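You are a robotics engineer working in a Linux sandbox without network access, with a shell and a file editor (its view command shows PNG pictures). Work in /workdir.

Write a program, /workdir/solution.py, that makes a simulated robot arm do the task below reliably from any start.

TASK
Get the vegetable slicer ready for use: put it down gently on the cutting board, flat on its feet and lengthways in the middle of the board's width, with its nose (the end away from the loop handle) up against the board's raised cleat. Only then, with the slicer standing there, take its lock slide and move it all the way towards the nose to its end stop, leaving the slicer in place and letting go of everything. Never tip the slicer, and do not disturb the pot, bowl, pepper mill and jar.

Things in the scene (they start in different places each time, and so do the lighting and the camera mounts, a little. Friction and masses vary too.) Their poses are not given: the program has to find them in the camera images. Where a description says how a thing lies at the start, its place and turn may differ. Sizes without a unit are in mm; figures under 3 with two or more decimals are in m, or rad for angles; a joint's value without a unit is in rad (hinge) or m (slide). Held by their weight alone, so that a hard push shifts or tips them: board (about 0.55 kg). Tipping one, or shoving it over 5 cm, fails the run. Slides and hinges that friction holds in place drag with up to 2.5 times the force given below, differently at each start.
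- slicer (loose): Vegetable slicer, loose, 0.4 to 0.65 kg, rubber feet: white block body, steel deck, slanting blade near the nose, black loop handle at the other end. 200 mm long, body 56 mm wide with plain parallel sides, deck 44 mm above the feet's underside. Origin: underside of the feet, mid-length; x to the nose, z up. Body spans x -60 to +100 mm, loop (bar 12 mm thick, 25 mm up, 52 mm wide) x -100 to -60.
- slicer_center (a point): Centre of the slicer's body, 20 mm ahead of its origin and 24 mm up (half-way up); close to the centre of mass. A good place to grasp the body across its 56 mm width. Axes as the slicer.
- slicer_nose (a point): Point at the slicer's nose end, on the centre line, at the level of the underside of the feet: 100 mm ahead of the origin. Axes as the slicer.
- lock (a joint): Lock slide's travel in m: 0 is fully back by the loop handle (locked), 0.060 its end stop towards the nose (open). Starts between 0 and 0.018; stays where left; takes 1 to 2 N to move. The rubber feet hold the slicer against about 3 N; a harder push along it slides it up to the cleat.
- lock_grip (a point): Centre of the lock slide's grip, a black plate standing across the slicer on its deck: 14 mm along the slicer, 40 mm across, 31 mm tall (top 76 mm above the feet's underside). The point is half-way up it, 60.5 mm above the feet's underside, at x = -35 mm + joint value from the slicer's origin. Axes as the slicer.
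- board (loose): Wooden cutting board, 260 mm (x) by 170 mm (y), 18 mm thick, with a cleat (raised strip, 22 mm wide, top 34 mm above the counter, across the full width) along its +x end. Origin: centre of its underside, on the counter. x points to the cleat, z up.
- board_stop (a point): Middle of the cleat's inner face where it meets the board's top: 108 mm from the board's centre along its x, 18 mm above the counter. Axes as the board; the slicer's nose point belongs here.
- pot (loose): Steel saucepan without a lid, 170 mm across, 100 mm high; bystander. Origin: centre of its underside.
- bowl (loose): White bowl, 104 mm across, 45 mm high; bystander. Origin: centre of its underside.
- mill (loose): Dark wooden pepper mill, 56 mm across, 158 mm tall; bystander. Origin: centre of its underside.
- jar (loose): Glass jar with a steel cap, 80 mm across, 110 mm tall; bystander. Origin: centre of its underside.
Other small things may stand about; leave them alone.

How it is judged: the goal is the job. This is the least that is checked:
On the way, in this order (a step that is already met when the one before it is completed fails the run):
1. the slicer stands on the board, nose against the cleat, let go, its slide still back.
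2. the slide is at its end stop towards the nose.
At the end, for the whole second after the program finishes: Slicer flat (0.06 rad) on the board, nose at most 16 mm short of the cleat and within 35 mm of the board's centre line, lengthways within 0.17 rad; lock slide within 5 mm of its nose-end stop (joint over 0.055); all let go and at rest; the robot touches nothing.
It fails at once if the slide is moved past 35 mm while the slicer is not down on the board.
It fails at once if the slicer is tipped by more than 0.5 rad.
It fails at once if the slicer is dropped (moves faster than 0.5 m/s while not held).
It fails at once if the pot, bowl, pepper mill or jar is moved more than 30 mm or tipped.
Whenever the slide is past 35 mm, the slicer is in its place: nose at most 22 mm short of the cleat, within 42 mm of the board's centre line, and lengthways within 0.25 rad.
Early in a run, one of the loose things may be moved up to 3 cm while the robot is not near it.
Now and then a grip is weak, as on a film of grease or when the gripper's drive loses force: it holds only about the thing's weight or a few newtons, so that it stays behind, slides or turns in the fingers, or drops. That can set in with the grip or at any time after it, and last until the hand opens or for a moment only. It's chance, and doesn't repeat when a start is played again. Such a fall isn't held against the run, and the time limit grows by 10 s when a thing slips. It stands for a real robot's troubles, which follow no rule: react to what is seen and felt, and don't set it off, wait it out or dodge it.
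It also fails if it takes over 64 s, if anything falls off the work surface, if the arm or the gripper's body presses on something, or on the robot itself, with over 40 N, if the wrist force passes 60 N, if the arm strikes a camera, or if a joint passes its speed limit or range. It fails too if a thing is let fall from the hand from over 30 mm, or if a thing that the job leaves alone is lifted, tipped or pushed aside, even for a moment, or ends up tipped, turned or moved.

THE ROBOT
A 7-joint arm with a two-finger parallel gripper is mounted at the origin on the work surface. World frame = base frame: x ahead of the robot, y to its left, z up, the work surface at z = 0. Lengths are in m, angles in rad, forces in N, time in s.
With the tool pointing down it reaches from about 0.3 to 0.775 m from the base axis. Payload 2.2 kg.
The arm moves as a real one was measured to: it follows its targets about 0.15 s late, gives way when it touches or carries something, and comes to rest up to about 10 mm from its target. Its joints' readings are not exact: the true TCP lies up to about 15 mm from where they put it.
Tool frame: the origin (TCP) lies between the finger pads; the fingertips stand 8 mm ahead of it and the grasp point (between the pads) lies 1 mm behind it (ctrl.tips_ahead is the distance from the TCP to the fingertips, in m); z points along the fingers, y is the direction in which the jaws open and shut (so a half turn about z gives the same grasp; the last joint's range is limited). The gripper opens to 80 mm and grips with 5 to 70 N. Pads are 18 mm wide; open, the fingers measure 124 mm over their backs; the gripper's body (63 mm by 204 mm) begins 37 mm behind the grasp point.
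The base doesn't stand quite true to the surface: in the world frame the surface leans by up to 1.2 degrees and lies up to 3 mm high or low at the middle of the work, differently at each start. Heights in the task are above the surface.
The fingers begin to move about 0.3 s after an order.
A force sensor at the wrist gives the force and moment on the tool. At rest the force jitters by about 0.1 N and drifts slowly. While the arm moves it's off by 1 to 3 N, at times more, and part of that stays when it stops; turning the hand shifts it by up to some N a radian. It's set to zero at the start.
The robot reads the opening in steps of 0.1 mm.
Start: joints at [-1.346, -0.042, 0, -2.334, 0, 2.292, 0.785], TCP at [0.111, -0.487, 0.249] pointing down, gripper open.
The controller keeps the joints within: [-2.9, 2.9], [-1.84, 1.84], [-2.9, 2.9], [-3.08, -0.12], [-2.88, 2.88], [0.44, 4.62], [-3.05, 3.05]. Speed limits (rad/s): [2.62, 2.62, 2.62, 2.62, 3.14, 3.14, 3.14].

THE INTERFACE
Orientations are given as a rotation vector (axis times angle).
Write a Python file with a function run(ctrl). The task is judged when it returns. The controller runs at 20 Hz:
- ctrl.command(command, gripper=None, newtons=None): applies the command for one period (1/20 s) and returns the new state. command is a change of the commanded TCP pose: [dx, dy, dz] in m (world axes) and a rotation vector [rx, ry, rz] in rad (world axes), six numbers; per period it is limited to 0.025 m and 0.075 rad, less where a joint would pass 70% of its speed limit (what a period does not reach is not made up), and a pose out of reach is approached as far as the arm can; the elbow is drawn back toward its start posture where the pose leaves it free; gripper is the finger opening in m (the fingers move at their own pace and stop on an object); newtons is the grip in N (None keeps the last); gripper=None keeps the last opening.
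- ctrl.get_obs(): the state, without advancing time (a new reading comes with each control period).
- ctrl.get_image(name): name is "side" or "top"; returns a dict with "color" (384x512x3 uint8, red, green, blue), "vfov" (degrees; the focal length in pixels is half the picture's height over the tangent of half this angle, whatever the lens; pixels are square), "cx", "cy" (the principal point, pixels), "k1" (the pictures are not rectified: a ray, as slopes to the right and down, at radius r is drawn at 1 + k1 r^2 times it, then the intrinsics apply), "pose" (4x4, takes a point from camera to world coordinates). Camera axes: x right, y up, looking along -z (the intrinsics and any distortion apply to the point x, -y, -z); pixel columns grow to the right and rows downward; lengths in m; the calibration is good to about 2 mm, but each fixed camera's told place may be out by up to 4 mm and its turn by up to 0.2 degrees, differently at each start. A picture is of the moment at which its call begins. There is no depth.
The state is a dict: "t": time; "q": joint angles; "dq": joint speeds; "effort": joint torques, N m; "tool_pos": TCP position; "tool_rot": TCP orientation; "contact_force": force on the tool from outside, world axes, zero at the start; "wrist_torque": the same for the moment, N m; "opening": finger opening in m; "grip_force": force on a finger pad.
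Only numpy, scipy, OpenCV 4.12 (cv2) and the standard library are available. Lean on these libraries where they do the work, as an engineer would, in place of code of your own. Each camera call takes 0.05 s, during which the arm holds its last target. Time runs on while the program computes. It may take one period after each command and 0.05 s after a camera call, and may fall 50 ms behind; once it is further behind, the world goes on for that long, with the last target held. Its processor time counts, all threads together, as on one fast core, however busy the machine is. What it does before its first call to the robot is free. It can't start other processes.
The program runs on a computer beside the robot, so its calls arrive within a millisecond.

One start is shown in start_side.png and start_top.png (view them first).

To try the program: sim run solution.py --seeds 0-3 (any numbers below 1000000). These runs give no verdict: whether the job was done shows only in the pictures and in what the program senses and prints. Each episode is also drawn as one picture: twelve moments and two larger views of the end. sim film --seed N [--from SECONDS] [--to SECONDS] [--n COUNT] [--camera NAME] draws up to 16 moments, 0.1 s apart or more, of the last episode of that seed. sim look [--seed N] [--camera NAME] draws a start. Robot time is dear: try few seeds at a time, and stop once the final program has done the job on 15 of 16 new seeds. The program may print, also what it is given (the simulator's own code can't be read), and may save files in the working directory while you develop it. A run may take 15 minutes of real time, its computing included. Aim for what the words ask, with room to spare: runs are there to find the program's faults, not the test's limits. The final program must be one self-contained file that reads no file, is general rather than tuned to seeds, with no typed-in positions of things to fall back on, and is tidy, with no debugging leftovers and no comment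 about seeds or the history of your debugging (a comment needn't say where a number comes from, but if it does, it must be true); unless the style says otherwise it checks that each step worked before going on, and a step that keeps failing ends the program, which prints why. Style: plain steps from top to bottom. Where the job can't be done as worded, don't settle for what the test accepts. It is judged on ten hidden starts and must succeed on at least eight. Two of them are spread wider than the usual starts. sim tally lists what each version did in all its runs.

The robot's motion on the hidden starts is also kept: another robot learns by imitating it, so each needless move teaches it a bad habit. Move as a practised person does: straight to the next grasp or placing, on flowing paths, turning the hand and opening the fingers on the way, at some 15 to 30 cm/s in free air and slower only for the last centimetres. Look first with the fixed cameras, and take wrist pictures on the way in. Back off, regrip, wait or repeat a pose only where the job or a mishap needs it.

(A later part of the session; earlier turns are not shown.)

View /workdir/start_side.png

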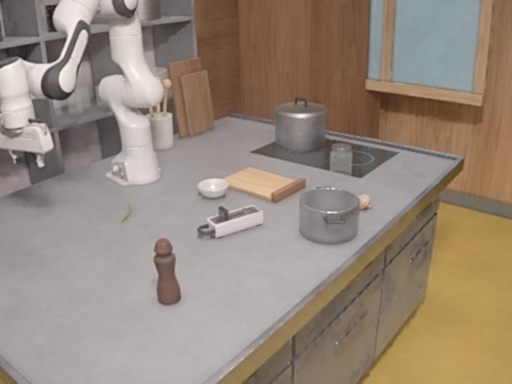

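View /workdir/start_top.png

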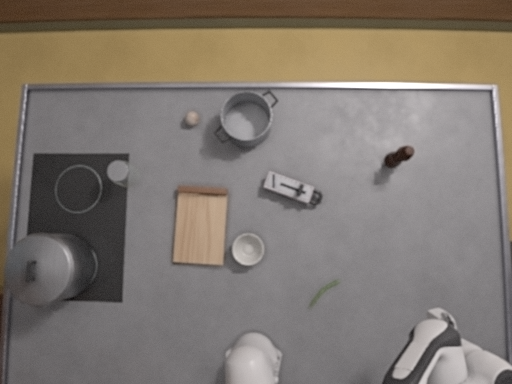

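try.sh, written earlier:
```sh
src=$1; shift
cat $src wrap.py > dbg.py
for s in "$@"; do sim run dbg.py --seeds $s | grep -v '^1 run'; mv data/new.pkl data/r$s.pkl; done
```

```bash
cd /workdir && cat mot.py
```

```bash
cd /workdir && cat vis.py; cat wrap.py; cat try.sh; cat lg.py
```

```text


# ---------------------------------------------------------------- arm

PERIOD = 0.05
LAG = 4                     # the hand is due at the target of this many periods ago
FAST, SLOW = 0.28, 0.03     # m/s in free air and when feeling for a contact
BRISK = 0.13                # m/s above which the hand is left to trail its target
ACCELERATION = 0.7
TURN_LEVER = 0.20           # metres of path that count as much as one radian of turn
MAX_LEAN = np.array([0.03, 0.03, 0.08])     # rad of error that the trim acts on at a time
OPEN = 0.08


class Failure(Exception):
    """The job cannot go on; the text says why."""


class Mishap(Exception):
    """A step went wrong and is worth another try; the text says how."""


def pointing_down(yaw):
    return Rotation.from_euler("xz", [np.pi, yaw])


def path_length(poses):
    return np.r_[0, np.cumsum(np.linalg.norm(np.diff(poses, axis=0) * [1, 1, 1, TURN_LEVER], axis=1))]


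def resample(poses, lengths):
    known = path_length(poses)
    return np.stack([np.interp(lengths, known, column) for column in np.transpose(poses)], 1)


def rounded(poses, radius, count=80):
    """The polyline through poses (x, y, z, yaw) with its corners rounded off."""
    total = path_length(poses)[-1]
    even = np.pad(resample(poses, np.linspace(0, total, count)), ((count, count), (0, 0)),
                  "reflect", reflect_type="odd")
    return gaussian_filter1d(even, count * min(radius / max(total, 1e-6), 0.2), axis=0)[count:-count]


class Arm:
    """Moves the downward-pointing hand through poses (x, y, z, yaw) in the cameras' frame."""

    def __init__(self, ctrl):
        self.ctrl, self.obs = ctrl, ctrl.get_obs()
        self.offset = np.zeros(3)       # where the cameras see the TCP, less where the joints put it
        self.speed = 0.0
        self.targets = [np.r_[self.obs["tool_pos"], self.hand().yaw]] * 2 * LAG
        self.loads = []

    @property
    def pos(self):
        return self.obs["tool_pos"] + self.offset

    @property
    def target(self):
        return self.targets[-1] + np.r_[self.offset, 0]

    @property
    def opening(self):
        return self.obs["opening"]

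    def force(self, periods=2):
        return np.mean(self.loads[-periods:], 0)[:3]

    def torque(self, periods=2):
        return np.mean(self.loads[-periods:], 0)[3:]

    def hand(self, obs=None):
        obs = obs or self.obs
        parts = wrist_parts(obs["q"][6]) + HAND + finger_parts(obs["opening"])
        return Thing(parts, obs["tool_pos"] + self.offset, Rotation.from_rotvec(obs["tool_rot"]).as_matrix())

    def forearm(self):
        """Rough solids around the wrist and forearm, for telling what they hide."""
        q = self.obs["q"]
        out = turn(q[0]) @ X
        elbow = 0.333 * Z + 0.326 * (np.sin(q[1] + 0.255) * out + np.cos(q[1] + 0.255) * Z)
        wrist = self.pos + 0.21 * Z - 0.088 * out
        ball = np.vstack([np.eye(3), -np.eye(3), np.array(box(*[(-0.6, 0.6)] * 3))])
        solids = [np.vstack([elbow + 0.09 * ball, wrist + 0.1 * ball]),
                  np.vstack([wrist + 0.085 * ball, self.pos + [0, 0, 0.25] + 0.06 * ball,
                             self.pos + [0, 0, 0.15] + 0.055 * ball])]
        return Thing([Part(1000 * solid) for solid in solids], np.zeros(3), np.eye(3))

    def step(self, pose, trim=1.0, **grip):
        """One period towards pose. At low speed the arm's sag and friction are trimmed out along
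        the world axes that trim weights; it is zero where the hand is meant to give way."""
        new, old, due = pose - np.r_[self.offset, 0], self.targets[-1], self.targets[-LAG]
        miss, heading = due[:3] - self.obs["tool_pos"], (new - self.targets[-2 * LAG])[:3]
        if np.linalg.norm(heading) > 0.02:      # along a brisk move, a miss is only lateness
            miss -= (miss @ unit(heading)) * unit(heading)
        lean = (pointing_down(due[3]) * Rotation.from_rotvec(self.obs["tool_rot"]).inv()).as_rotvec()
        gain = 0.15 * (self.speed < BRISK)
        move = new[:3] - old[:3] + gain * trim * miss.clip(-0.006, 0.006)
        spin = (new[3] - old[3]) * Z + gain * np.max(trim) * lean.clip(-MAX_LEAN, MAX_LEAN)
        self.obs = self.ctrl.command(np.r_[move, spin], **grip)
        self.targets.append(new)
        self.loads.append(np.r_[self.obs["contact_force"], self.obs["wrist_torque"]])

    def hold(self, seconds, until=lambda: False, trim=1.0):
        for _ in range(round(seconds / PERIOD)):
            if until():
                break
            self.step(self.target, trim)
        self.speed = 0.0
        return until()

    def follow(self, path, speed=FAST, end_speed=0.0, until=lambda: False, trim=1.0):
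        """Run along a path, easing in and out. Returns True if stopped early by until."""
        total, done = path_length(path)[-1], 0.0
        while done < total:
            braking = np.sqrt(end_speed ** 2 + ACCELERATION * (total - done))
            self.speed = min(max(speed, self.speed - 2 * ACCELERATION * PERIOD),
                             self.speed + ACCELERATION * PERIOD, braking)
            done += self.speed * PERIOD
            self.step(resample(path, [done])[0], trim)
            if until():
                return True
        return False

    def halt(self):
        """Draw the target back to where the hand is."""
        self.speed = 0.0
        self.step(np.r_[self.pos, self.target[3]], 0.0)

    def go(self, *poses, radius=0.012, **options):
        return self.follow(rounded([self.target, *poses], radius), **options)

    def fingers(self, opening, newtons=None):
        self.step(self.target, 0.0, gripper=opening, newtons=newtons)

    def wait_for_grip(self, width):
        """Wait for the closing fingers to stop, and tell whether they hold something this wide."""
        self.hold(1.5, lambda: self.opening < width - 0.006
                  or (self.opening < width + 0.002 and self.obs["grip_force"] > 15), trim=0.0)
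        return abs(self.opening - width) < 0.004

    def release(self, opening):
        """Open the fingers and wait until they are clear of what they held."""
        clear = min(self.opening + 0.008, opening - 0.002)
        self.fingers(opening)
        if not self.hold(1.5, lambda: self.opening > clear, trim=0.0):
            raise Failure("the fingers do not open")

    def picture(self, name):
        obs, picture = self.ctrl.get_obs(), self.ctrl.get_image(name)
        self.obs = self.ctrl.get_obs()
        self.targets.append(self.targets[-1])
        return picture, obs


# ---------------------------------------------------------------- scene

class Scene:
    """What is known of the things on the counter, kept up to date from the two cameras."""

    def __init__(self, arm):
        self.arm = arm
        top, side = View(arm.picture("top")[0]), arm.picture("side")[0]
        slicer, board = find_slicer(top, 0.009), find_board(top)
        if min(slicer.match, board.match) < 0.28:
            raise Failure("cannot find the slicer and the board in the top picture")
        slicer.parts = slicer_parts(read_lock(slicer, [top], 0, 0.018)[0])
        slicer, self.side_shift = triangulate(slicer, top, View(side), 0.018, 0.016)
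        side = self.backdrop = View(side, self.side_shift)
        self.bystanders = find_bystanders(top, side)
        self.board, _ = triangulate(board, top, side, 0.018, 0.004, screens=self.bystanders)
        self.clutter = find_clutter(top, self.board, self.bystanders[-1])
        self.lock, _ = read_lock(slicer, [top, side], 0, 0.018, self.bystanders)
        self.slicer = fit(replace(slicer, parts=slicer_parts(self.lock)), [top],
                          [0.003 * X, 0.003 * Y], [0.03 * Z])

    def look(self, carried=()):
        """Take both pictures and measure in them where the hand really is."""
        arm = self.arm
        (top, at_top), (side, at_side) = arm.picture("top"), arm.picture("side")
        top, side = self.views = View(top), View(side, self.side_shift)
        hand = arm.hand(at_top)
        cap = fit(replace(hand, parts=hand.parts[:1]), [top], [0.025 * X, 0.025 * Y])
        if cap.match > 0.45:
            arm.offset = cap.pos - at_top["tool_pos"]
        ray = unit(top.eye - cap.point(-0.28 * Z))
        slack = 0.005 if cap.match > 0.45 else 0.018
        hand = fit(arm.hand(at_side), [side], [0.02 * ray, slack * side.axes[:, 0]],
                   screens=[*self.bystanders, *carried], backdrop=self.backdrop)
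        if hand.match > 0.25:
            arm.offset = hand.pos - at_side["tool_pos"]
        self.hand = arm.hand(at_side)
        self.screens = [self.hand, arm.forearm(), *self.bystanders]
        print("look", round(arm.obs["t"], 2), round(cap.match, 2), round(hand.match, 2), (1e3 * arm.offset).round(1))  #DBG

    def track(self, thing, spins=(), shifts=(0.036 * X, 0.036 * Y), screens=(), margin=0.035):
        """The thing as in the last look: it keeps its pose unless another fits clearly better."""
        screens = [other for other in [*self.screens, *screens] if other.parts is not thing.parts]
        stayed = fit(thing, self.views, [0.001 * unit(s) for s in shifts], screens=screens)
        moved = fit(thing, self.views, shifts, spins, screens)
        print("  track", len(thing.parts), round(stayed.match, 2), round(moved.match, 2), round(moved.seen), (1e3 * (moved.pos - thing.pos)).round(1), Rotation.from_matrix(moved.rot @ thing.rot.T).as_rotvec().round(2))  #DBG
        if moved.seen > 40 and moved.match > max(stayed.match + margin, 0.2):
            return fit(moved, self.views, [0.12 * s for s in shifts], [0.25 * s for s in spins], screens)
        return replace(thing, match=stayed.match, seen=stayed.seen)

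    def track_bystanders(self, within=np.inf):
        self.bystanders = [self.track(thing) if np.linalg.norm((thing.pos - self.slicer.pos)[:2]) < within else thing
                           for thing in self.bystanders]

    def track_board(self, slicer):
        self.board = self.track(self.board, [0.15 * Z], screens=[slicer], margin=0.06)

    def track_placed(self):
        """Slicer and board once they are together, when a push can shift them only lengthways."""
        shifts = [0.02 * self.board.rot[:, 0], 0.003 * Z]
        self.slicer = self.track(self.slicer, shifts=shifts)
        self.board = self.track(self.board, shifts=shifts, screens=[self.slicer])

    def update_lock(self, low, high):
        """Read the slide's travel from the last look; returns False if its grip cannot be made out."""
        lock, grip = read_lock(self.slicer, self.views, low, high, self.screens)
        print("  lock", round(lock * 1e3, 1), round(grip.match, 2), round(grip.seen))  #DBG
        if grip.seen < 20 or grip.match < 0.22:
            return False
        self.set_lock(lock)
        return True

    def set_lock(self, lock):
        self.lock = float(np.clip(lock, 0, LOCK_TRAVEL))
        self.slicer = replace(self.slicer, parts=slicer_parts(self.lock))

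    def find_slicer_again(self):
        self.look()
        top, side = self.views
        slicer = find_slicer(top, self.lock)
        if slicer.match < 0.25:
            raise Failure("cannot find the slicer standing upright any more")
        slicer = replace(slicer, parts=self.slicer.parts, pos=slicer.pos + 0.009 * unit(top.eye - slicer.pos))
        slicer, _ = triangulate(slicer, top, side, 0.024, 0.004, screens=self.screens)
        self.slicer = fit(slicer, [top], [0.003 * X, 0.003 * Y], [0.03 * Z])
        self.update_lock(0, 0.034)
        self.track_board(self.slicer)

    def misplacement(self):
        """How far the nose is short of the cleat and off the centre line, and how far it is turned."""
        nose = (self.slicer.point(NOSE * X) - self.board.pos) @ self.board.rot
        return CLEAT - nose[0], abs(nose[1]), abs(wrap(self.slicer.yaw - self.board.yaw))

    def obstacles(self):
        """Upright cylinders (x, y, radius, height) to keep clear of; the pot's includes its handles."""
        sizes = [(0.12, 0.1), (0.052, 0.045), (0.04, 0.11), (0.028, 0.158)]
        return np.array([(*thing.pos[:2], *size) for thing, size in zip(self.bystanders, sizes)] + self.clutter)


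# ---------------------------------------------------------------- planning

GRASP_HEIGHT = 0.029        # of the TCP above the slicer's feet
HOVER = 0.075               # above the grasp: the fingertips clear the slide's grip
# Discs (along, across, radius, underside) around the TCP that cover the hand's body and open fingers.
HAND_DISCS = ([(0, y, 0.034, 0.037) for y in np.linspace(-0.074, 0.074, 5)]
              + [(0, y, 0.012, -0.008) for y in (-0.048, 0.048)])


def gaps(path, discs, obstacles):
    """Sideways and upward gaps, indexed by pose, disc and obstacle."""
    along, across, radius, underside = np.transpose(discs)
    centres = (path[:, 0] + 1j * path[:, 1])[:, None] + np.exp(1j * path[:, 3:]) * (along + 1j * across)
    beside = np.abs(centres[..., None] - obstacles[:, 0] - 1j * obstacles[:, 1]) - radius[:, None] - obstacles[:, 2]
    return beside, (path[:, 2:3] + underside)[..., None] - obstacles[:, 3]


def crowding(path, discs, obstacles, margin):
    """The mean square of how far a path intrudes on a margin around the obstacles (less above them)."""
    beside, above = gaps(path, discs, obstacles)
    return ((margin - np.maximum(beside, 1.3 * above).min(1)).clip(0) ** 2).sum(1).mean()


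def wrist_strain(x, y, yaw):
    """How far the last joint would go beyond a comfortable range with the hand in this pose."""
    return np.maximum(np.abs(np.pi / 4 + np.arctan2(y, x) - yaw) - 2.8, 0)


def route(start, goal, heights, obstacles, load=()):
    """A short flowing path that rises to one of the heights, crosses, and comes down on the goal.
    A load, given as discs, is rather taken round things than over them."""
    share = np.linspace(0, 1, 13)
    sideways = turn(np.pi / 2) @ unit((goal - start)[:3] * [1, 1, 0] + 1e-9 * X)

    def candidate(height, bulge, window):
        poses = start + share[:, None] * (goal - start)
        poses[:, :3] += 4 * bulge * (share * (1 - share))[:, None] * sideways
        poses[:, 2] = np.interp(share, [0, 0.6, 1], [max(height, start[2]), height, max(height, goal[2])])
        poses[:, 3] = np.interp(share, window, [start[3], goal[3]])
        return np.vstack([start, poses, goal])

    def cost(poses):
        length = path_length(poses)[-1]
        path = resample(poses, np.linspace(0, length, 30))
        reach = np.hypot(path[:, 0], path[:, 1])
        overhead = (gaps(path, load, obstacles)[0].min((1, 2)) < 0).mean() if load else 0
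        return (length + 4000 * crowding(path, [*HAND_DISCS, *load], obstacles, 0.04) + 0.4 * overhead
                + 30 * np.maximum(0.35 - reach, reach - 0.73).clip(0).mean()
                + 20 * wrist_strain(*path[:, [0, 1, 3]].T).mean())

    bulges = (0, 0.03, -0.03, 0.06, -0.06, 0.1, -0.1, 0.14, -0.14)
    windows = ((0, 1), (0, 0.55), (0.45, 1), (0.25, 0.75))
    return rounded(min((candidate(*c) for c in product(heights, bulges, windows)), key=cost), 0.02)


def placing_yaw(grasp_yaw, slicer, board):
    """The hand's yaw that lines the grasped slicer up with the board, and the cost of turning to it."""
    turns = wrap(board.yaw - slicer.yaw) + np.array([0, 2 * np.pi, -2 * np.pi])
    costs = np.abs(turns) + 100 * wrist_strain(*board.pos[:2], grasp_yaw + turns)
    return grasp_yaw + turns[costs.argmin()], costs.min()


def grasping_yaw(now, slicer, board):
    """Of the half turns that give the same grasp, the one that makes for the least turning in all."""
    return min(slicer.yaw + np.pi * np.arange(-2, 3),
               key=lambda yaw: 0.3 * abs(yaw - now) + 100 * wrist_strain(*slicer.pos[:2], yaw)
               + placing_yaw(yaw, slicer, board)[1])


def choose_grasp(scene):
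    """The grasp in the slicer's frame: near its middle, ahead of the slide's grip, clear of its neighbours."""
    def cost(grasp):
        pose = np.r_[scene.slicer.point(grasp), scene.slicer.yaw]
        return (abs(grasp[0] - 0.02) + 4 * abs(grasp[1])
                + 300 * crowding(pose[None], HAND_DISCS, scene.obstacles(), 0.015))

    along = np.arange(scene.lock + 0.008, 0.043, 0.002)
    return np.array(min(product(along, (0, 0.004, -0.004), [GRASP_HEIGHT]), key=cost))


# ---------------------------------------------------------------- steps

TRIES = 4
BODY_GRIP, SLIDE_GRIP = 50, 40      # N
SKIM = 0.0045                       # height of the feet over the board on the way to the cleat
STAND_OFF = 0.012                   # gap between nose and cleat while coming down
HOLD_DOWN = 18                      # N on the slide, lest the light board skate along with it


def pick_up(arm, scene):
    """Take the slicer across its body. Returns the grasp in the slicer's frame."""
    yaw = grasping_yaw(arm.target[3], scene.slicer, scene.board)
    hover = np.r_[scene.slicer.point(choose_grasp(scene)) + HOVER * Z, yaw]
    heights = hover[2] + np.array([0.025, 0.06, 0.1])
    if np.linalg.norm((hover - arm.target)[:2]) > 0.1:
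        arm.follow(route(arm.target, hover, heights, scene.obstacles()), end_speed=0.08)
    else:
        arm.go(hover)

    scene.look()
    scene.slicer = slicer = scene.track(scene.slicer, [0.2 * Z])
    if slicer.seen > 100 and slicer.match < 0.15:
        raise Mishap("the slicer is no longer where it was seen")
    scene.track_bystanders(within=0.18)
    goal = np.r_[slicer.point(choose_grasp(scene)), yaw + wrap(2 * (slicer.yaw - yaw)) / 2]
    free = arm.force(8)
    if arm.go(goal + [0, 0, 0.045, 0], goal, speed=0.11, until=lambda: arm.force(1)[2] - free[2] > 7):
        raise Mishap("the hand met something on its way down to the slicer")

    arm.fingers(0.0, BODY_GRIP)
    arm.hold(0.15)
    scene.look([slicer])
    scene.track_bystanders()
    scene.track_board(slicer)
    if not arm.wait_for_grip(BODY_WIDTH):
        raise Mishap("the fingers did not close on the slicer's body")
    print("  grasp", ((arm.pos - slicer.pos) @ slicer.rot * 1e3).round(1), round(scene.lock * 1e3, 1))  #DBG
    return (arm.pos - slicer.pos) @ slicer.rot * [1, 0, 1]


def check_held(arm):
    if arm.opening < BODY_WIDTH - 0.006:
        raise Mishap("the slicer slipped out of the fingers")


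def standing_pose(board, grasp, yaw, gap):
    """The hand's pose when the held slicer stands on the board with its nose this far from the cleat."""
    return np.r_[board.point(grasp + [CLEAT - NOSE - gap, 0, BOARD_TOP]), yaw + wrap(2 * (board.yaw - yaw)) / 2]


def carry(arm, scene, grasp):
    """Bring the slicer over its place on the board. Returns the grasp as it is seen there."""
    facing = round(np.cos(arm.target[3] - scene.slicer.yaw))
    yaw, _ = placing_yaw(arm.target[3], scene.slicer, scene.board)
    goal = standing_pose(scene.board, grasp, yaw, STAND_OFF) + [0, 0, 0.035, 0]
    load = [(facing * (x - grasp[0]), 0, 0.034, -grasp[2]) for x in np.linspace(-0.075, 0.078, 5)]
    heights = goal[2] + np.array([0.005, 0.025, 0.07, 0.14])
    arm.follow(route(arm.target, goal, heights, scene.obstacles(), load), speed=0.24, end_speed=0.05,
               until=lambda: arm.opening < BODY_WIDTH - 0.006)
    check_held(arm)

    def held(hand):
        rot = hand.rot @ np.diag([facing, -facing, -1])
        return Thing(scene.slicer.parts, hand.pos - rot @ grasp, rot)

    scene.look([held(arm.hand())])
    seen = held(scene.hand)
    seen = scene.track(seen, [0.35 * seen.rot[:, 1]], [0.02 * seen.rot[:, 0], 0.015 * Z])
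    scene.track_board(seen)
    return np.array([((scene.hand.pos - seen.pos) @ seen.rot)[0], 0, grasp[2]])


def set_down(arm, scene, grasp):
    """Lower the slicer, skim it up to the cleat, stand it there and let go."""
    board, forward, left = scene.board, scene.board.rot[:, 0], scene.board.rot[:, 1]
    short = standing_pose(board, grasp, arm.target[3], STAND_OFF)
    hanging, level = arm.force(10), short[2]

    def borne(newtons):
        """Whether the board bears this much of the load."""
        check_held(arm)
        return arm.force()[2] - hanging[2] > newtons

    def gap():
        return STAND_OFF - (arm.pos - short[:3]) @ forward

    def skim():
        """Forward to the cleat, feet clear. The nose's light touch shows best in the wrist's torque."""
        free = arm.torque(3)
        arm.go(arm.target + np.r_[0.035 * forward, 0], speed=0.022, until=lambda: borne(2) or gap() < -0.012
               or (arm.torque() - free) @ left > (0.18 if gap() < 0.006 else 0.35))
        print("  skim", round(gap() * 1e3, 1), round((arm.pos[2] - short[2]) * 1e3, 1), (arm.force() - hanging).round(1))  #DBG
        return not borne(1.5)

    clear = not (arm.go(short + [0, 0, SKIM + 0.012, 0], speed=0.08, end_speed=0.04, until=lambda: borne(4))
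                 or arm.go(short + [0, 0, SKIM, 0], speed=0.04, end_speed=0.02, until=lambda: borne(3)))
    if not (clear and skim()):
        # The feet touched early, so it may hang askew: press it flat in a light grip, then take
        # it forward with most of its weight off the feet, which would drag the board along.
        print("  early", round((arm.pos[2] - short[2]) * 1e3, 1))  #DBG
        arm.halt()
        arm.fingers(0.0, 6)
        arm.hold(0.25, trim=0.0)
        arm.go(np.r_[arm.pos[:2], level - 0.025, short[3]], speed=SLOW, trim=0.0,
               until=lambda: borne(10) or arm.pos[2] < level - 0.003)
        level = arm.pos[2]
        arm.fingers(0.0, BODY_GRIP)
        arm.halt()
        arm.hold(0.15, trim=0.0)
        for _ in range(round(3 / PERIOD)):
            if gap() < -0.005:
                break
            rise = 0.001 * (borne(2) and arm.pos[2] < level + 0.002)
            arm.step(arm.target + np.r_[0.022 * PERIOD * (not borne(5)) * forward + rise * Z, 0], X + Y)
        print("  level", round((level - short[2]) * 1e3, 1), round(gap() * 1e3, 1), round((arm.pos[2] - short[2]) * 1e3, 1))  #DBG
    arm.halt()

    landed = arm.go(arm.target - [0, 0, 0.03, 0], speed=SLOW, trim=X + Y, until=lambda: borne(3.5))
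    print("  down", round(gap() * 1e3, 1), round((arm.pos[2] - short[2]) * 1e3, 1))  #DBG
    if not landed or arm.pos[2] > level + 0.008:
        raise Mishap("the slicer did not come down flat on the board")
    origin = arm.pos - board.rot @ grasp
    scene.slicer = Thing(scene.slicer.parts, np.r_[origin[:2], board.pos[2] + BOARD_TOP], board.rot)
    scene.board = replace(board, pos=board.pos - min(gap(), 0.003) * forward)
    arm.release(0.07)


def slide_pose(arm, scene):
    return np.r_[scene.slicer.point([LOCK_HOME + scene.lock, 0, 0.063]), arm.target[3]]


def check_in_place(scene):
    if scene.slicer.seen > 100 and scene.slicer.match < 0.15:
        raise Mishap("the slicer is not seen standing on the board")
    gap, off_centre, turned = scene.misplacement()
    print("  place", round(gap * 1e3, 1), round(off_centre * 1e3, 1), round(turned, 3))  #DBG
    if abs(gap) > 0.009 or off_centre > 0.018 or turned > 0.09:
        raise Mishap(f"the slicer is out of place: {1000 * gap:.0f} mm short of the cleat, "
                     f"{1000 * off_centre:.0f} mm off the centre line, turned {turned:.2f} rad")


def move_to_slide(arm, scene):
    """Go from the body to the slide's grip, and check on the way that the slicer stands right."""
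    arm.go(arm.target + [0, 0, 0.024, 0], slide_pose(arm, scene), speed=0.16, radius=0.008)
    before = arm.offset
    scene.look([scene.slicer])
    scene.slicer.pos = scene.slicer.pos + (arm.offset - before) * [1, 1, 0]
    scene.track_placed()
    check_in_place(scene)


def push_slide(arm, scene):
    """Grip the slide and move it to its stop, holding it down. Returns True if the stop was felt."""
    goal, forward = slide_pose(arm, scene), scene.slicer.rot[:, 0]
    if np.linalg.norm(goal - arm.target) > 0.004:
        arm.go(goal + [0, 0, min(max(arm.target[2] - goal[2], 0), 0.035), 0], goal, speed=0.11)
    arm.fingers(0.0, SLIDE_GRIP)
    arm.hold(0.3)
    free = arm.force(4)
    if not arm.wait_for_grip(GRIP_WIDTH):
        return False

    start, remaining = arm.pos, LOCK_TRAVEL - scene.lock
    pose, drags = arm.target, []
    for _ in range(round(5 / PERIOD)):
        travel, load = (arm.pos - start) @ forward, arm.force() - free
        drag, near_stop = -load @ forward, travel > remaining - 0.007
        if travel > 0.003 and not near_stop:
            drags.append(drag)
        slipped = arm.opening < GRIP_WIDTH - 0.005 or start[2] - arm.pos[2] > 0.006
        felt = near_stop and not slipped and drag > (np.median(drags) + 2.2 if drags else 6)
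        if felt or slipped or drag > 15 or travel > remaining + 0.009:
            break
        press = np.clip(0.00017 * (HOLD_DOWN - load[2]), -0.001, 0.003)
        speed = 0.0 if load[2] < HOLD_DOWN / 3 else 0.055 if travel < remaining - 0.016 else 0.022
        pose = pose + np.r_[speed * PERIOD * forward - press * Z, 0]
        arm.step(pose, 0.0)
    print("  slide", felt, round(travel * 1e3, 1), round(remaining * 1e3, 1), load.round(1), round(np.median(drags), 1) if drags else 0, round(arm.opening * 1e3, 1))  #DBG
    arm.halt()
    lost = 0.016 * (arm.opening < GRIP_WIDTH - 0.005)       # what the pads slide before they are off the grip
    scene.set_lock(LOCK_TRAVEL if felt else scene.lock + max(travel - lost, 0))
    return felt


def withdraw(arm, opening):
    arm.release(opening)
    arm.go(arm.target + [0, 0, 0.085, 0])


def slide_is_open(arm, scene, felt):
    """Check the slide in the pictures; where it is hidden, what was felt decides."""
    scene.look()
    scene.track_placed()
    if not scene.update_lock(0.035 if felt else -0.004, LOCK_TRAVEL + 0.006):
        return felt
    return scene.lock > LOCK_TRAVEL - (0.008 if felt else 0.003)


def start_afresh(arm, scene):
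    """Let go, swing the arm out of the top camera's way, and find the slicer again."""
    if arm.speed < BRISK:
        arm.halt()
    arm.release(OPEN)
    x, y, z, yaw = arm.target
    swing = -0.7 * np.sign(y or 1)
    aside = 0.47 * turn(swing) @ unit(np.array([x, y, 0]))
    arm.go([x, y, max(z, 0.16), yaw], [*aside[:2], 0.22, yaw + swing], radius=0.025)
    scene.find_slicer_again()


def place_slicer(arm, scene):
    for _ in range(TRIES):
        try:
            grasp = pick_up(arm, scene)
            grasp = carry(arm, scene, grasp)
            set_down(arm, scene, grasp)
            move_to_slide(arm, scene)
            return
        except Mishap as mishap:
            print(f"Trying again: {mishap}.")
            start_afresh(arm, scene)
    raise Failure(f"the slicer is not in its place after {TRIES} tries")


def open_lock(arm, scene):
    for attempt in range(TRIES):
        felt = push_slide(arm, scene)
        withdraw(arm, 0.062)
        done = slide_is_open(arm, scene, felt)
        check_in_place(scene)
        if done and (felt or attempt > 0):
            return
        print("Trying again: the slide is not surely at its end stop.")
    raise Failure(f"the slide is not at its end stop after {TRIES} tries")


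def run(ctrl):
    arm = Arm(ctrl)
    try:
        scene = Scene(arm)
        place_slicer(arm, scene)
        open_lock(arm, scene)
    except (Failure, Mishap) as why:
        print(f"Stopped: {why}.")
        return
    gap, off_centre, _ = scene.misplacement()
    print(f"Done: nose {1000 * gap:.0f} mm from the cleat and {1000 * off_centre:.0f} mm from the centre line, "
          f"slide at {1000 * scene.lock:.0f} mm.")
```

```text
"""Stand the vegetable slicer on the cutting board against the cleat, then open its lock slide."""
from dataclasses import dataclass, replace
from itertools import product

import cv2
import numpy as np
from scipy.ndimage import gaussian_filter1d
from scipy.spatial import ConvexHull
from scipy.spatial.transform import Rotation

cv2.setNumThreads(1)
X, Y, Z = np.eye(3)

# ---------------------------------------------------------------- shapes

BODY_WIDTH, NOSE = 0.056, 0.100                             # slicer
GRIP_WIDTH, LOCK_HOME, LOCK_TRAVEL = 0.040, -0.035, 0.060   # lock slide
CLEAT, BOARD_TOP = 0.108, 0.018                             # board

# Weights on log(red, green, blue) that tell a part from what surrounds it.
LIGHT = np.array([0.1, 0.4, 0.5])
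DARK = -LIGHT
GREY = np.ones(3) / 3
WOOD = np.array([1.0, 0.0, -1.0])


class Part:
    """A convex piece of a thing, given in mm. A tone of None means either contrast."""

    def __init__(self, corners, tone=None, weight=1.0):
        self.corners = np.array(corners, float) / 1000
        self.tone, self.weight = tone, weight
        solid = np.linalg.matrix_rank(self.corners - self.corners[0]) == 3
        self.faces = ConvexHull(self.corners).equations if solid else None


def box(xs, ys, zs):
    return list(product(xs, ys, zs))


def rings(radius, zs, x=0.0, y=0.0, count=20):
    turns = np.linspace(0, 2 * np.pi, count, endpoint=False)
    return [(x + radius * np.cos(a), y + radius * np.sin(a), z) for z in zs for a in turns]


SLICER = [
    Part(box((-60, 100), (-28, 28), (4, 44)), weight=0.7),                      # body
    Part(box((-60, 100), (-28, 28), (44,)), LIGHT, 0.7),                        # white rim
    Part(box((-54, 94), (-22.5, 22.5), (44,)), DARK, 0.5),                      # steel deck
    Part(box((-38, 49), (-3.5, 3.5), (44.5,)), DARK),                           # slot
    Part([(65, 20, 45), (71, 22, 45), (86, -20, 45), (80, -22, 45)], DARK),     # blade gap
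    Part(rings(26, (22, 28), x=-73)[5:16] + rings(26, (22, 28), x=-73)[25:36]
         + box((-59,), (-26, 26), (22, 28)), DARK, 0.7),                        # loop
]
LOCK_GRIP = [Part(box((-42, -28), (-20, 20), (45, 76)), DARK)]
BOARD = [
    Part(box((-130, 130), (-85, 85), (0, 18)), weight=0.5),
    Part(box((108, 130), (-85, 85), (0, 34))),                                  # cleat
    Part(box((-130, 108), (-85, 85), (18,)), LIGHT + WOOD),                     # top face
]
POT = [Part(rings(86, (100,), count=32)), Part(rings(85, (0, 100), count=32))]
BOWL = [Part(rings(52, (45,)), LIGHT), Part(rings(52, (45,)) + rings(25, (0,)), weight=0.3)]
JAR = [Part(rings(35, (98, 110))), Part(rings(40, (0, 85)), weight=0.3)]
MILL = [Part(rings(28, (0,)) + rings(24, (115,)), DARK),
        Part(rings(20, (128, 145)) + rings(8, (158,)), DARK)]
# The gripper in the tool frame: body, flange and the grip block beside the flange.
HAND = [
    Part(box((-19, 19), (-96, 99), (-38,)) + box((-21, 21), (-97, 97), (-83,))
         + box((-21, 21), (-90, 90), (-104,))),
    Part(rings(45, (-110, -163), count=12), weight=0.5),
    Part(box((-27, 27), (40, 87), (-111, -131)), weight=0.7),
]


def slicer_parts(lock):
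    return SLICER + [Part(LOCK_GRIP[0].corners * 1000 + 1000 * lock * X, DARK, 1.5)]


def finger_parts(opening):
    parts = []
    for sign in (1, -1):
        at = sign * (500 * opening + np.array([0, 5, 14, 12, 25]))
        parts += [Part(box((-9, 9), at[:2], (-9, 8)), DARK, 2.0),
                  Part(box((-9, 9), at[1:3], (7,)) + box((-11, 11), at[3:], (-39,)), weight=0.7)]
    return parts


def wrist_parts(last_joint):
    """The wrist's sloping dark cap and the dark oval ring on its side, in the tool frame."""
    cap = np.array(rings(32, (-280,), x=2.5))
    cap[:, 2] += 0.22 * (cap[:, 0] - 2.5)
    circle = np.array(rings(1, (0,), count=16))[:, [0, 2, 1]]
    oval = np.sign(circle) * np.abs(circle) ** 0.8
    outlines = (cap, oval * [52, 0, 40] + [-75, 43, -211], oval * [36, 0, 23] + [-74, 56, -210])
    return [Part(outline @ turn(np.pi / 4 - last_joint).T, tone)
            for outline, tone in zip(outlines, (DARK, DARK, LIGHT))]


def turn(yaw):
    return Rotation.from_rotvec(yaw * Z).as_matrix()


def wrap(angle):
    return (angle + np.pi) % (2 * np.pi) - np.pi


def unit(v):
    return v / np.linalg.norm(v, axis=-1, keepdims=True)


@dataclass
class Thing:
    parts: list
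    pos: np.ndarray
    rot: np.ndarray
    match: float = 0.0      # mean edge response along the outline in its last fit
    seen: float = 0.0       # weighted pixels of outline that fit could see

    @property
    def yaw(self):
        return np.arctan2(self.rot[1, 0], self.rot[0, 0])

    def point(self, local):
        return self.pos + np.asarray(local) @ self.rot.T

    def hides(self, points, eye):
        """Which of the points lie behind this thing, seen from the eye."""
        start, ray = (points - self.pos) @ self.rot, (eye - points) @ self.rot
        hidden = np.zeros(len(points), bool)
        for part in self.parts:
            if part.faces is not None:
                slope = ray @ part.faces[:, :3].T + 1e-12
                cross = -(start @ part.faces[:, :3].T + part.faces[:, 3] + 0.001) / slope
                enter = np.where(slope < 0, cross, 0).max(1).clip(0)
                hidden |= enter < np.where(slope > 0, cross, 1).min(1)
        return hidden


# ---------------------------------------------------------------- vision

class View:
    """One picture with its calibration; shift corrects the camera's told place."""

    def __init__(self, picture, shift=0.0):
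        self.log = cv2.LUT(picture["color"], np.log(np.arange(256, dtype=np.float32) + 15))
        self.axes, self.eye = picture["pose"][:3, :3], picture["pose"][:3, 3] + shift
        self.focal = len(self.log) / 2 / np.tan(np.radians(picture["vfov"]) / 2)
        self.centre, self.k1 = np.array([picture["cx"], picture["cy"]]), picture["k1"]

    def project(self, points):
        local = (points - self.eye) @ self.axes
        slopes = local[..., :2] * [1, -1] / -local[..., 2:]
        return self.centre + self.focal * slopes * (1 + self.k1 * (slopes ** 2).sum(-1, keepdims=True))

    def sample(self, pixels):
        return cv2.remap(self.log, pixels.astype(np.float32), None, cv2.INTER_LINEAR,
                         borderMode=cv2.BORDER_REPLICATE)

    def fall(self, lines):
        """How fast each colour falls, per pixel, along lines sampled every STEP pixels."""
        return -cv2.Sobel(cv2.GaussianBlur(self.sample(lines), (9, 1), 1.6), -1, 1, 0, ksize=1) / (2 * STEP)


STEP = 0.25                                 # pixels between samples across an edge
ACROSS = np.arange(-18, 18 + STEP, STEP)


def edge_profiles(view, thing, screens, backdrop=None):
    """The visible outline of a thing: its points, their outward normals in the picture,
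    their weights, and the edge response at each distance along those normals."""
    found = []
    for part in thing.parts:
        corners = thing.point(part.corners)
        pixels = view.project(corners)
        hull = cv2.convexHull(pixels.astype(np.float32), returnPoints=False).ravel()
        side = np.roll(pixels[hull], -1, 0) - pixels[hull]
        length = np.r_[0, np.cumsum(np.linalg.norm(side, axis=1))]
        along = np.arange(0.7, length[-1], 1.5)
        points = np.stack([np.interp(along, length, c) for c in corners[np.r_[hull, hull[0]]].T], 1)
        normals = unit(side[np.searchsorted(length, along) - 1])[:, ::-1] * [1, -1]
        visible = ~np.any([other.hides(points, view.eye) for other in [thing, *screens]], 0)
        if not visible.any():
            continue
        points, normals = points[visible], normals[visible]
        lines = view.project(points)[:, None] + ACROSS[:, None] * normals[:, None]
        fall = view.fall(lines)
        contrast = np.abs(fall) @ GREY if part.tone is None else fall @ part.tone
        if backdrop:
            change = np.abs(fall - backdrop.fall(lines)) @ GREY
            contrast = contrast.clip(-change, change)
        found.append((points, normals, np.full(len(points), 1.5 * part.weight),
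                      contrast / (np.abs(contrast) + 0.1)))
    return [np.concatenate(column) for column in zip(*found)]


def fit(thing, views, shifts, spins=(), screens=(), backdrop=None):
    """Move a thing so that its outline lies on the pictures' edges. It may move by up to each
    vector in shifts and turn by up to each rotation vector in spins, either way."""
    twists = np.array([np.r_[s, 0, 0, 0] for s in shifts] + [np.r_[0, 0, 0, s] for s in spins])
    rates, weights, responses = [], [], []
    for view in views:
        outline = edge_profiles(view, thing, screens, backdrop)
        if outline:
            points, normals, weight, response = outline
            motion = twists[:, None, :3] + np.cross(twists[:, None, 3:], points - thing.pos)
            drift = (view.project(points + 0.01 * motion) - view.project(points)) / 0.01
            rates.append((drift * normals).sum(2) / STEP)
            weights.append(weight)
            responses.append(response)
    if not rates:
        return replace(thing, match=0.0, seen=0.0)
    rates, weights, responses = np.hstack(rates).astype(np.float32), np.hstack(weights), np.vstack(responses)
    table = (responses * weights[:, None] / weights.sum()).astype(np.float32)
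    rows = np.arange(len(table)) * len(ACROSS)

    def score(trials):
        columns = (trials.astype(np.float32) @ rates + len(ACROSS) / 2).astype(np.int32)
        return table.take(rows + columns.clip(0, len(ACROSS) - 1)).sum(1)

    counts = np.ceil(np.sqrt((rates ** 2).mean(1)) * STEP / 0.7).astype(int).clip(1)
    trials = np.array(list(product(*[np.linspace(-1, 1, 2 * n + 1) for n in counts])))
    best = trials[score(trials).argmax()]
    nearby = np.array(list(product((0, -1, 1), repeat=len(twists)))) / counts
    for size in (0.5, 0.5, 0.25, 0.25, 0.12, 0.12):
        trials = (best + size * nearby).clip(-1, 1)
        best = trials[score(trials).argmax()]
    twist = best @ twists
    return Thing(thing.parts, thing.pos + twist[:3], Rotation.from_rotvec(twist[3:]).as_matrix() @ thing.rot,
                 float(score(best[None])[0]), weights.sum())


CELL = 0.004
MAP_X, MAP_Y = np.arange(0.12, 1.0, CELL), np.arange(-0.68, 0.68, CELL)


def plan_view(view, height):
    """A picture redrawn to scale on a level plane that spans the arm's reach."""
    x, y = np.meshgrid(MAP_X, MAP_Y, indexing="ij")
    return view.sample(view.project(np.dstack([x, y, np.full_like(x, height)])))


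def search(plan, layers, yaws=(0.0,), detail=0.012, count=4, method=cv2.TM_CCORR_NORMED):
    """The likeliest (position, rotation) pairs for a thing anywhere in a plan view.
    Its pattern is painted from layers, which are (part, shade) pairs."""
    def sharpen(image):
        image = image.astype(np.float32)
        return cv2.GaussianBlur(image, (0, 0), 0.7) - cv2.GaussianBlur(image, (0, 0), detail / CELL)

    half = int(max(np.linalg.norm(part.corners[:, :2], axis=1).max() for part, _ in layers) / CELL) + 4
    plan, scores = sharpen(plan), []
    for yaw in yaws:
        canvas = np.full((2 * half + 1,) * 2, 128, np.uint8)
        for part, shade in layers:
            cells = (part.corners @ turn(yaw).T)[:, 1::-1] / CELL + half
            cv2.fillConvexPoly(canvas, cv2.convexHull(np.int32(16 * cells)), 128 + shade, cv2.LINE_AA, 4)
        scores.append(cv2.matchTemplate(plan, sharpen(canvas), method))
    scores = np.array(scores)
    best, found = scores.max(0), []
    for _ in range(count):
        j, i = cv2.minMaxLoc(best)[3]
        found.append((np.array([MAP_X[i + half], MAP_Y[j + half], 0.0]), turn(yaws[scores[:, i, j].argmax()])))
        cv2.circle(best, (j, i), 8, float(best.min()), -1)
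    return found


def best_of(things):
    return max(things, key=lambda thing: thing.match)


def triangulate(thing, top, side, reach, slack, **options):
    """Slide a thing along the top camera's line of sight until it fits the side picture.
    Also returns the sideways shift of that camera which makes the two pictures agree."""
    ray, right = unit(top.eye - thing.pos), side.axes[:, 0]
    fitted = fit(thing, [side], [reach * ray, slack * right], **options)
    along, across = np.linalg.lstsq(np.c_[ray, right], fitted.pos - thing.pos, rcond=None)[0]
    return replace(fitted, pos=thing.pos + along * ray), -across * right


def read_lock(slicer, views, low, high, screens=()):
    """The slide's travel, looked for between low and high, and the fit of its grip."""
    axis = slicer.rot[:, 0]
    grip = Thing(LOCK_GRIP, slicer.pos + (low + high) / 2 * axis, slicer.rot)
    grip = fit(grip, views, [(high - low) / 2 * axis, 0.003 * Z], screens=screens)
    return (grip.pos - slicer.pos) @ axis, grip


def find_slicer(top, lock):
    layers = list(zip(slicer_parts(lock), (100, 100, 20, -100, -60, -100, -60)))
    places = search(plan_view(top, 0.044) @ LIGHT, layers, np.arange(48) * np.pi / 24, count=6)
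    return best_of(fit(Thing(SLICER, *place), [top], [0.008 * X, 0.008 * Y], [0.12 * Z]) for place in places)


def find_board(top):
    """The cleat's end is told by its edges and by its redder wood."""
    (pos, rot), = search(plan_view(top, 0.018) @ WOOD, [(BOARD[0], 100)], np.arange(24) * np.pi / 24, 0.03, 1)
    strip = np.array([box((0.115, 0.122), np.linspace(-0.07, 0.07, 9), (0.03,))])

    def likeness(board):
        return board.match + np.median(top.sample(top.project(board.point(strip))) @ [1, -1, 0])

    board = max((fit(Thing(BOARD, pos, turn(flip) @ rot), [top], [0.012 * X, 0.012 * Y], [0.12 * Z])
                 for flip in (0, np.pi)), key=likeness)
    return fit(board, [top], [0.008 * X, 0.008 * Y], [0.04 * Z])


def find_bystanders(top, side):
    """Pot, bowl and jar are looked for by their rims, the mill as a column dark in both pictures."""
    def by_rim(radius, height):
        plans = [cv2.GaussianBlur(plan_view(view, height) @ LIGHT, (0, 0), 0.8) for view in (top, side)]
        edges = [np.hypot(*np.gradient(plan)) for plan in plans]
        layers = [(Part(rings(radius + 4, (0,), count=32)), 100), (Part(rings(radius - 6, (0,), count=32)), 0)]
        return search(sum(edge / (edge + 0.02) for edge in edges), layers, count=6, method=cv2.TM_CCORR)

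    shades = [plan_view(view, height) @ (DARK + WOOD) for view in (top, side) for height in (0.02, 0.08, 0.135)]
    column = np.min([shade - np.median(shade) for shade in shades], 0).clip(0.2)
    places = [(POT, by_rim(86, 0.1)), (BOWL, by_rim(52, 0.045)), (JAR, by_rim(35, 0.11)),
              (MILL, search(column, [(Part(rings(18, (0,))), 100)], detail=0.03, method=cv2.TM_CCORR))]
    return [best_of(fit(Thing(parts, *place), [top, side], [0.014 * X, 0.014 * Y, 0.005 * Z]) for place in found)
            for parts, found in places]


def find_clutter(top, board, mill):
    """Discs (x, y, radius, height) over the small wood-coloured things standing about."""
    tint = cv2.GaussianBlur(plan_view(top, 0.03) @ WOOD, (0, 0), 1)
    mask = np.uint8(tint > np.median(tint) + 0.2)
    outline = board.point(np.array(box((-0.15, 0.15), (-0.105, 0.105), (0,))))
    cv2.fillConvexPoly(mask, cv2.convexHull(np.int32((outline[:, 1::-1] - [MAP_Y[0], MAP_X[0]]) / CELL)), 0)
    cv2.circle(mask, np.int32((mill.pos[1::-1] - [MAP_Y[0], MAP_X[0]]) / CELL), int(0.11 / CELL), 0, -1)
    circles = map(cv2.minEnclosingCircle, cv2.findContours(mask, cv2.RETR_EXTERNAL, cv2.CHAIN_APPROX_SIMPLE)[0])
    return [(MAP_X[0] + i * CELL, MAP_Y[0] + j * CELL, radius * CELL, 0.1)
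            for (j, i), radius in circles if 0.012 < radius * CELL < 0.09]


_run = run
def run(ctrl):
    import pickle, time
    class W:
        tips_ahead = ctrl.tips_ahead
        faults = eval(open('/workdir/arg.txt').read())
        log = []; pics = []; tag = ''; cmd = np.zeros(3)
        def mark(s, t): s.tag = t
        def get_obs(s): return ctrl.get_obs()
        def command(s, c, **k):
            import sys
            f = sys._getframe(1); names = []
            while f and f.f_code.co_name != 'run': names.append(f.f_code.co_name); f = f.f_back
            for F in s.faults:
                if F[0] in names: F[4] += 1
                if F[4] == F[1]: k = dict(k, gripper=ctrl.get_obs()['opening'] + F[3]); print('INJECT', ctrl.get_obs()['t']); F[4] += 1; F.append(F[2])
                elif len(F) > 5:
                    F[5] -= 1
                    if 'gripper' in k: F[5] = -1
                    if F[5] == 0: k = dict(k, gripper=0.0)
            o = ctrl.command(c, **k); s.cmd = s.cmd + c[:3]; s.log.append((s.tag or '/'.join(names[:0:-1]), s.cmd, o, k)); return o
        def get_image(s, n):
            o = ctrl.get_obs(); p = ctrl.get_image(n); s.pics.append((n, o, p)); return p
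    w = W()
    try: _run(w)
    finally:
        pickle.dump((w.log, w.pics), open('/workdir/data/new.pkl', 'wb'))
    t_end = ctrl.get_obs()['t']
    arm = Arm(ctrl); x, y, z, yaw = arm.target; sw = -0.7 * np.sign(y); a = 0.47 * turn(sw) @ unit(np.array([x, y, 0]))
    arm.go([*a[:2], 0.24, yaw + sw], speed=0.45)
    pt, ps = ctrl.get_image('top'), ctrl.get_image('side'); top = View(pt)
    b = find_board(top); b0 = find_board(View(w.pics[0][2])); s = find_slicer(top, 0.06)
    s.pos = s.pos + unit(top.eye - s.pos) * 0.018; s = fit(s, [top], [0.003 * X, 0.003 * Y], [0.03 * Z])
    l, g = read_lock(s, [top], 0.0, 0.068); n = (s.point(0.1 * X) - b.pos) @ b.rot
    print('EVAL t %.1f gap %.1f lat %.1f yaw %.3f lock %.1f (%.2f %.2f) board moved %s %.3f' % (t_end, 108 - n[0] * 1e3, n[1] * 1e3, wrap(s.yaw - b.yaw), l * 1e3, s.match, g.match, ((b.pos - b0.pos) @ b.rot * 1e3).round(1)[:2], wrap(b.yaw - b0.yaw)))
    pickle.dump((w.log, w.pics, pt, ps), open('/workdir/data/new2.pkl', 'wb'))
    v0 = [View(p[2]) for p in w.pics[:2]]
    print('EVAL bystanders moved', [round(1e3 * np.linalg.norm((fit(t, [top], [.04 * X, .04 * Y]).pos - fit(t, v0[:1], [.01 * X, .01 * Y]).pos)[:2])) for t in find_bystanders(*v0)])
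src=$1; shift
cat $src wrap.py > dbg.py
for s in "$@"; do sim run dbg.py --seeds $s | grep -v '^1 run'; mv data/new.pkl data/r$s.pkl; mv data/new2.pkl data/e$s.pkl; done
import pickle,sys,numpy as np
from scipy.spatial.transform import Rotation as Ro
np.set_printoptions(precision=1,suppress=True,linewidth=200,floatmode='fixed',formatter={'float':lambda x:'%6.1f'%x})
log,pics=pickle.load(open(f'data/r{sys.argv[1]}.pkl','rb'));t0,t1,st=map(float,sys.argv[2:5])
p0=log[0][2]['tool_pos']
sel=[l for l in log if t0<=l[2]['t']<=t1]
R=Ro.from_rotvec(sel[-1][2]['tool_rot']).as_matrix();a=np.arctan2(R[1,0],R[0,0]);a+=np.pi*(np.cos(a)<0);M=Ro.from_rotvec([0,0,a]).as_matrix()
for tag,c,o,k in sel[::int(st)]:
    print('%5.2f %-8s'%(o['t'],tag[-24:]),'p',o['tool_pos']@M*1e3,'c-p',(c+p0-o['tool_pos'])@M*1e3,'F',o['contact_force']@M,'T',o['wrist_torque']@M*10,'%.1f %.0f'%(o['opening']*1e3,o['grip_force']),Ro.from_rotvec(o['tool_rot']).as_matrix()[:,2]@M[:,:2]*100)
```

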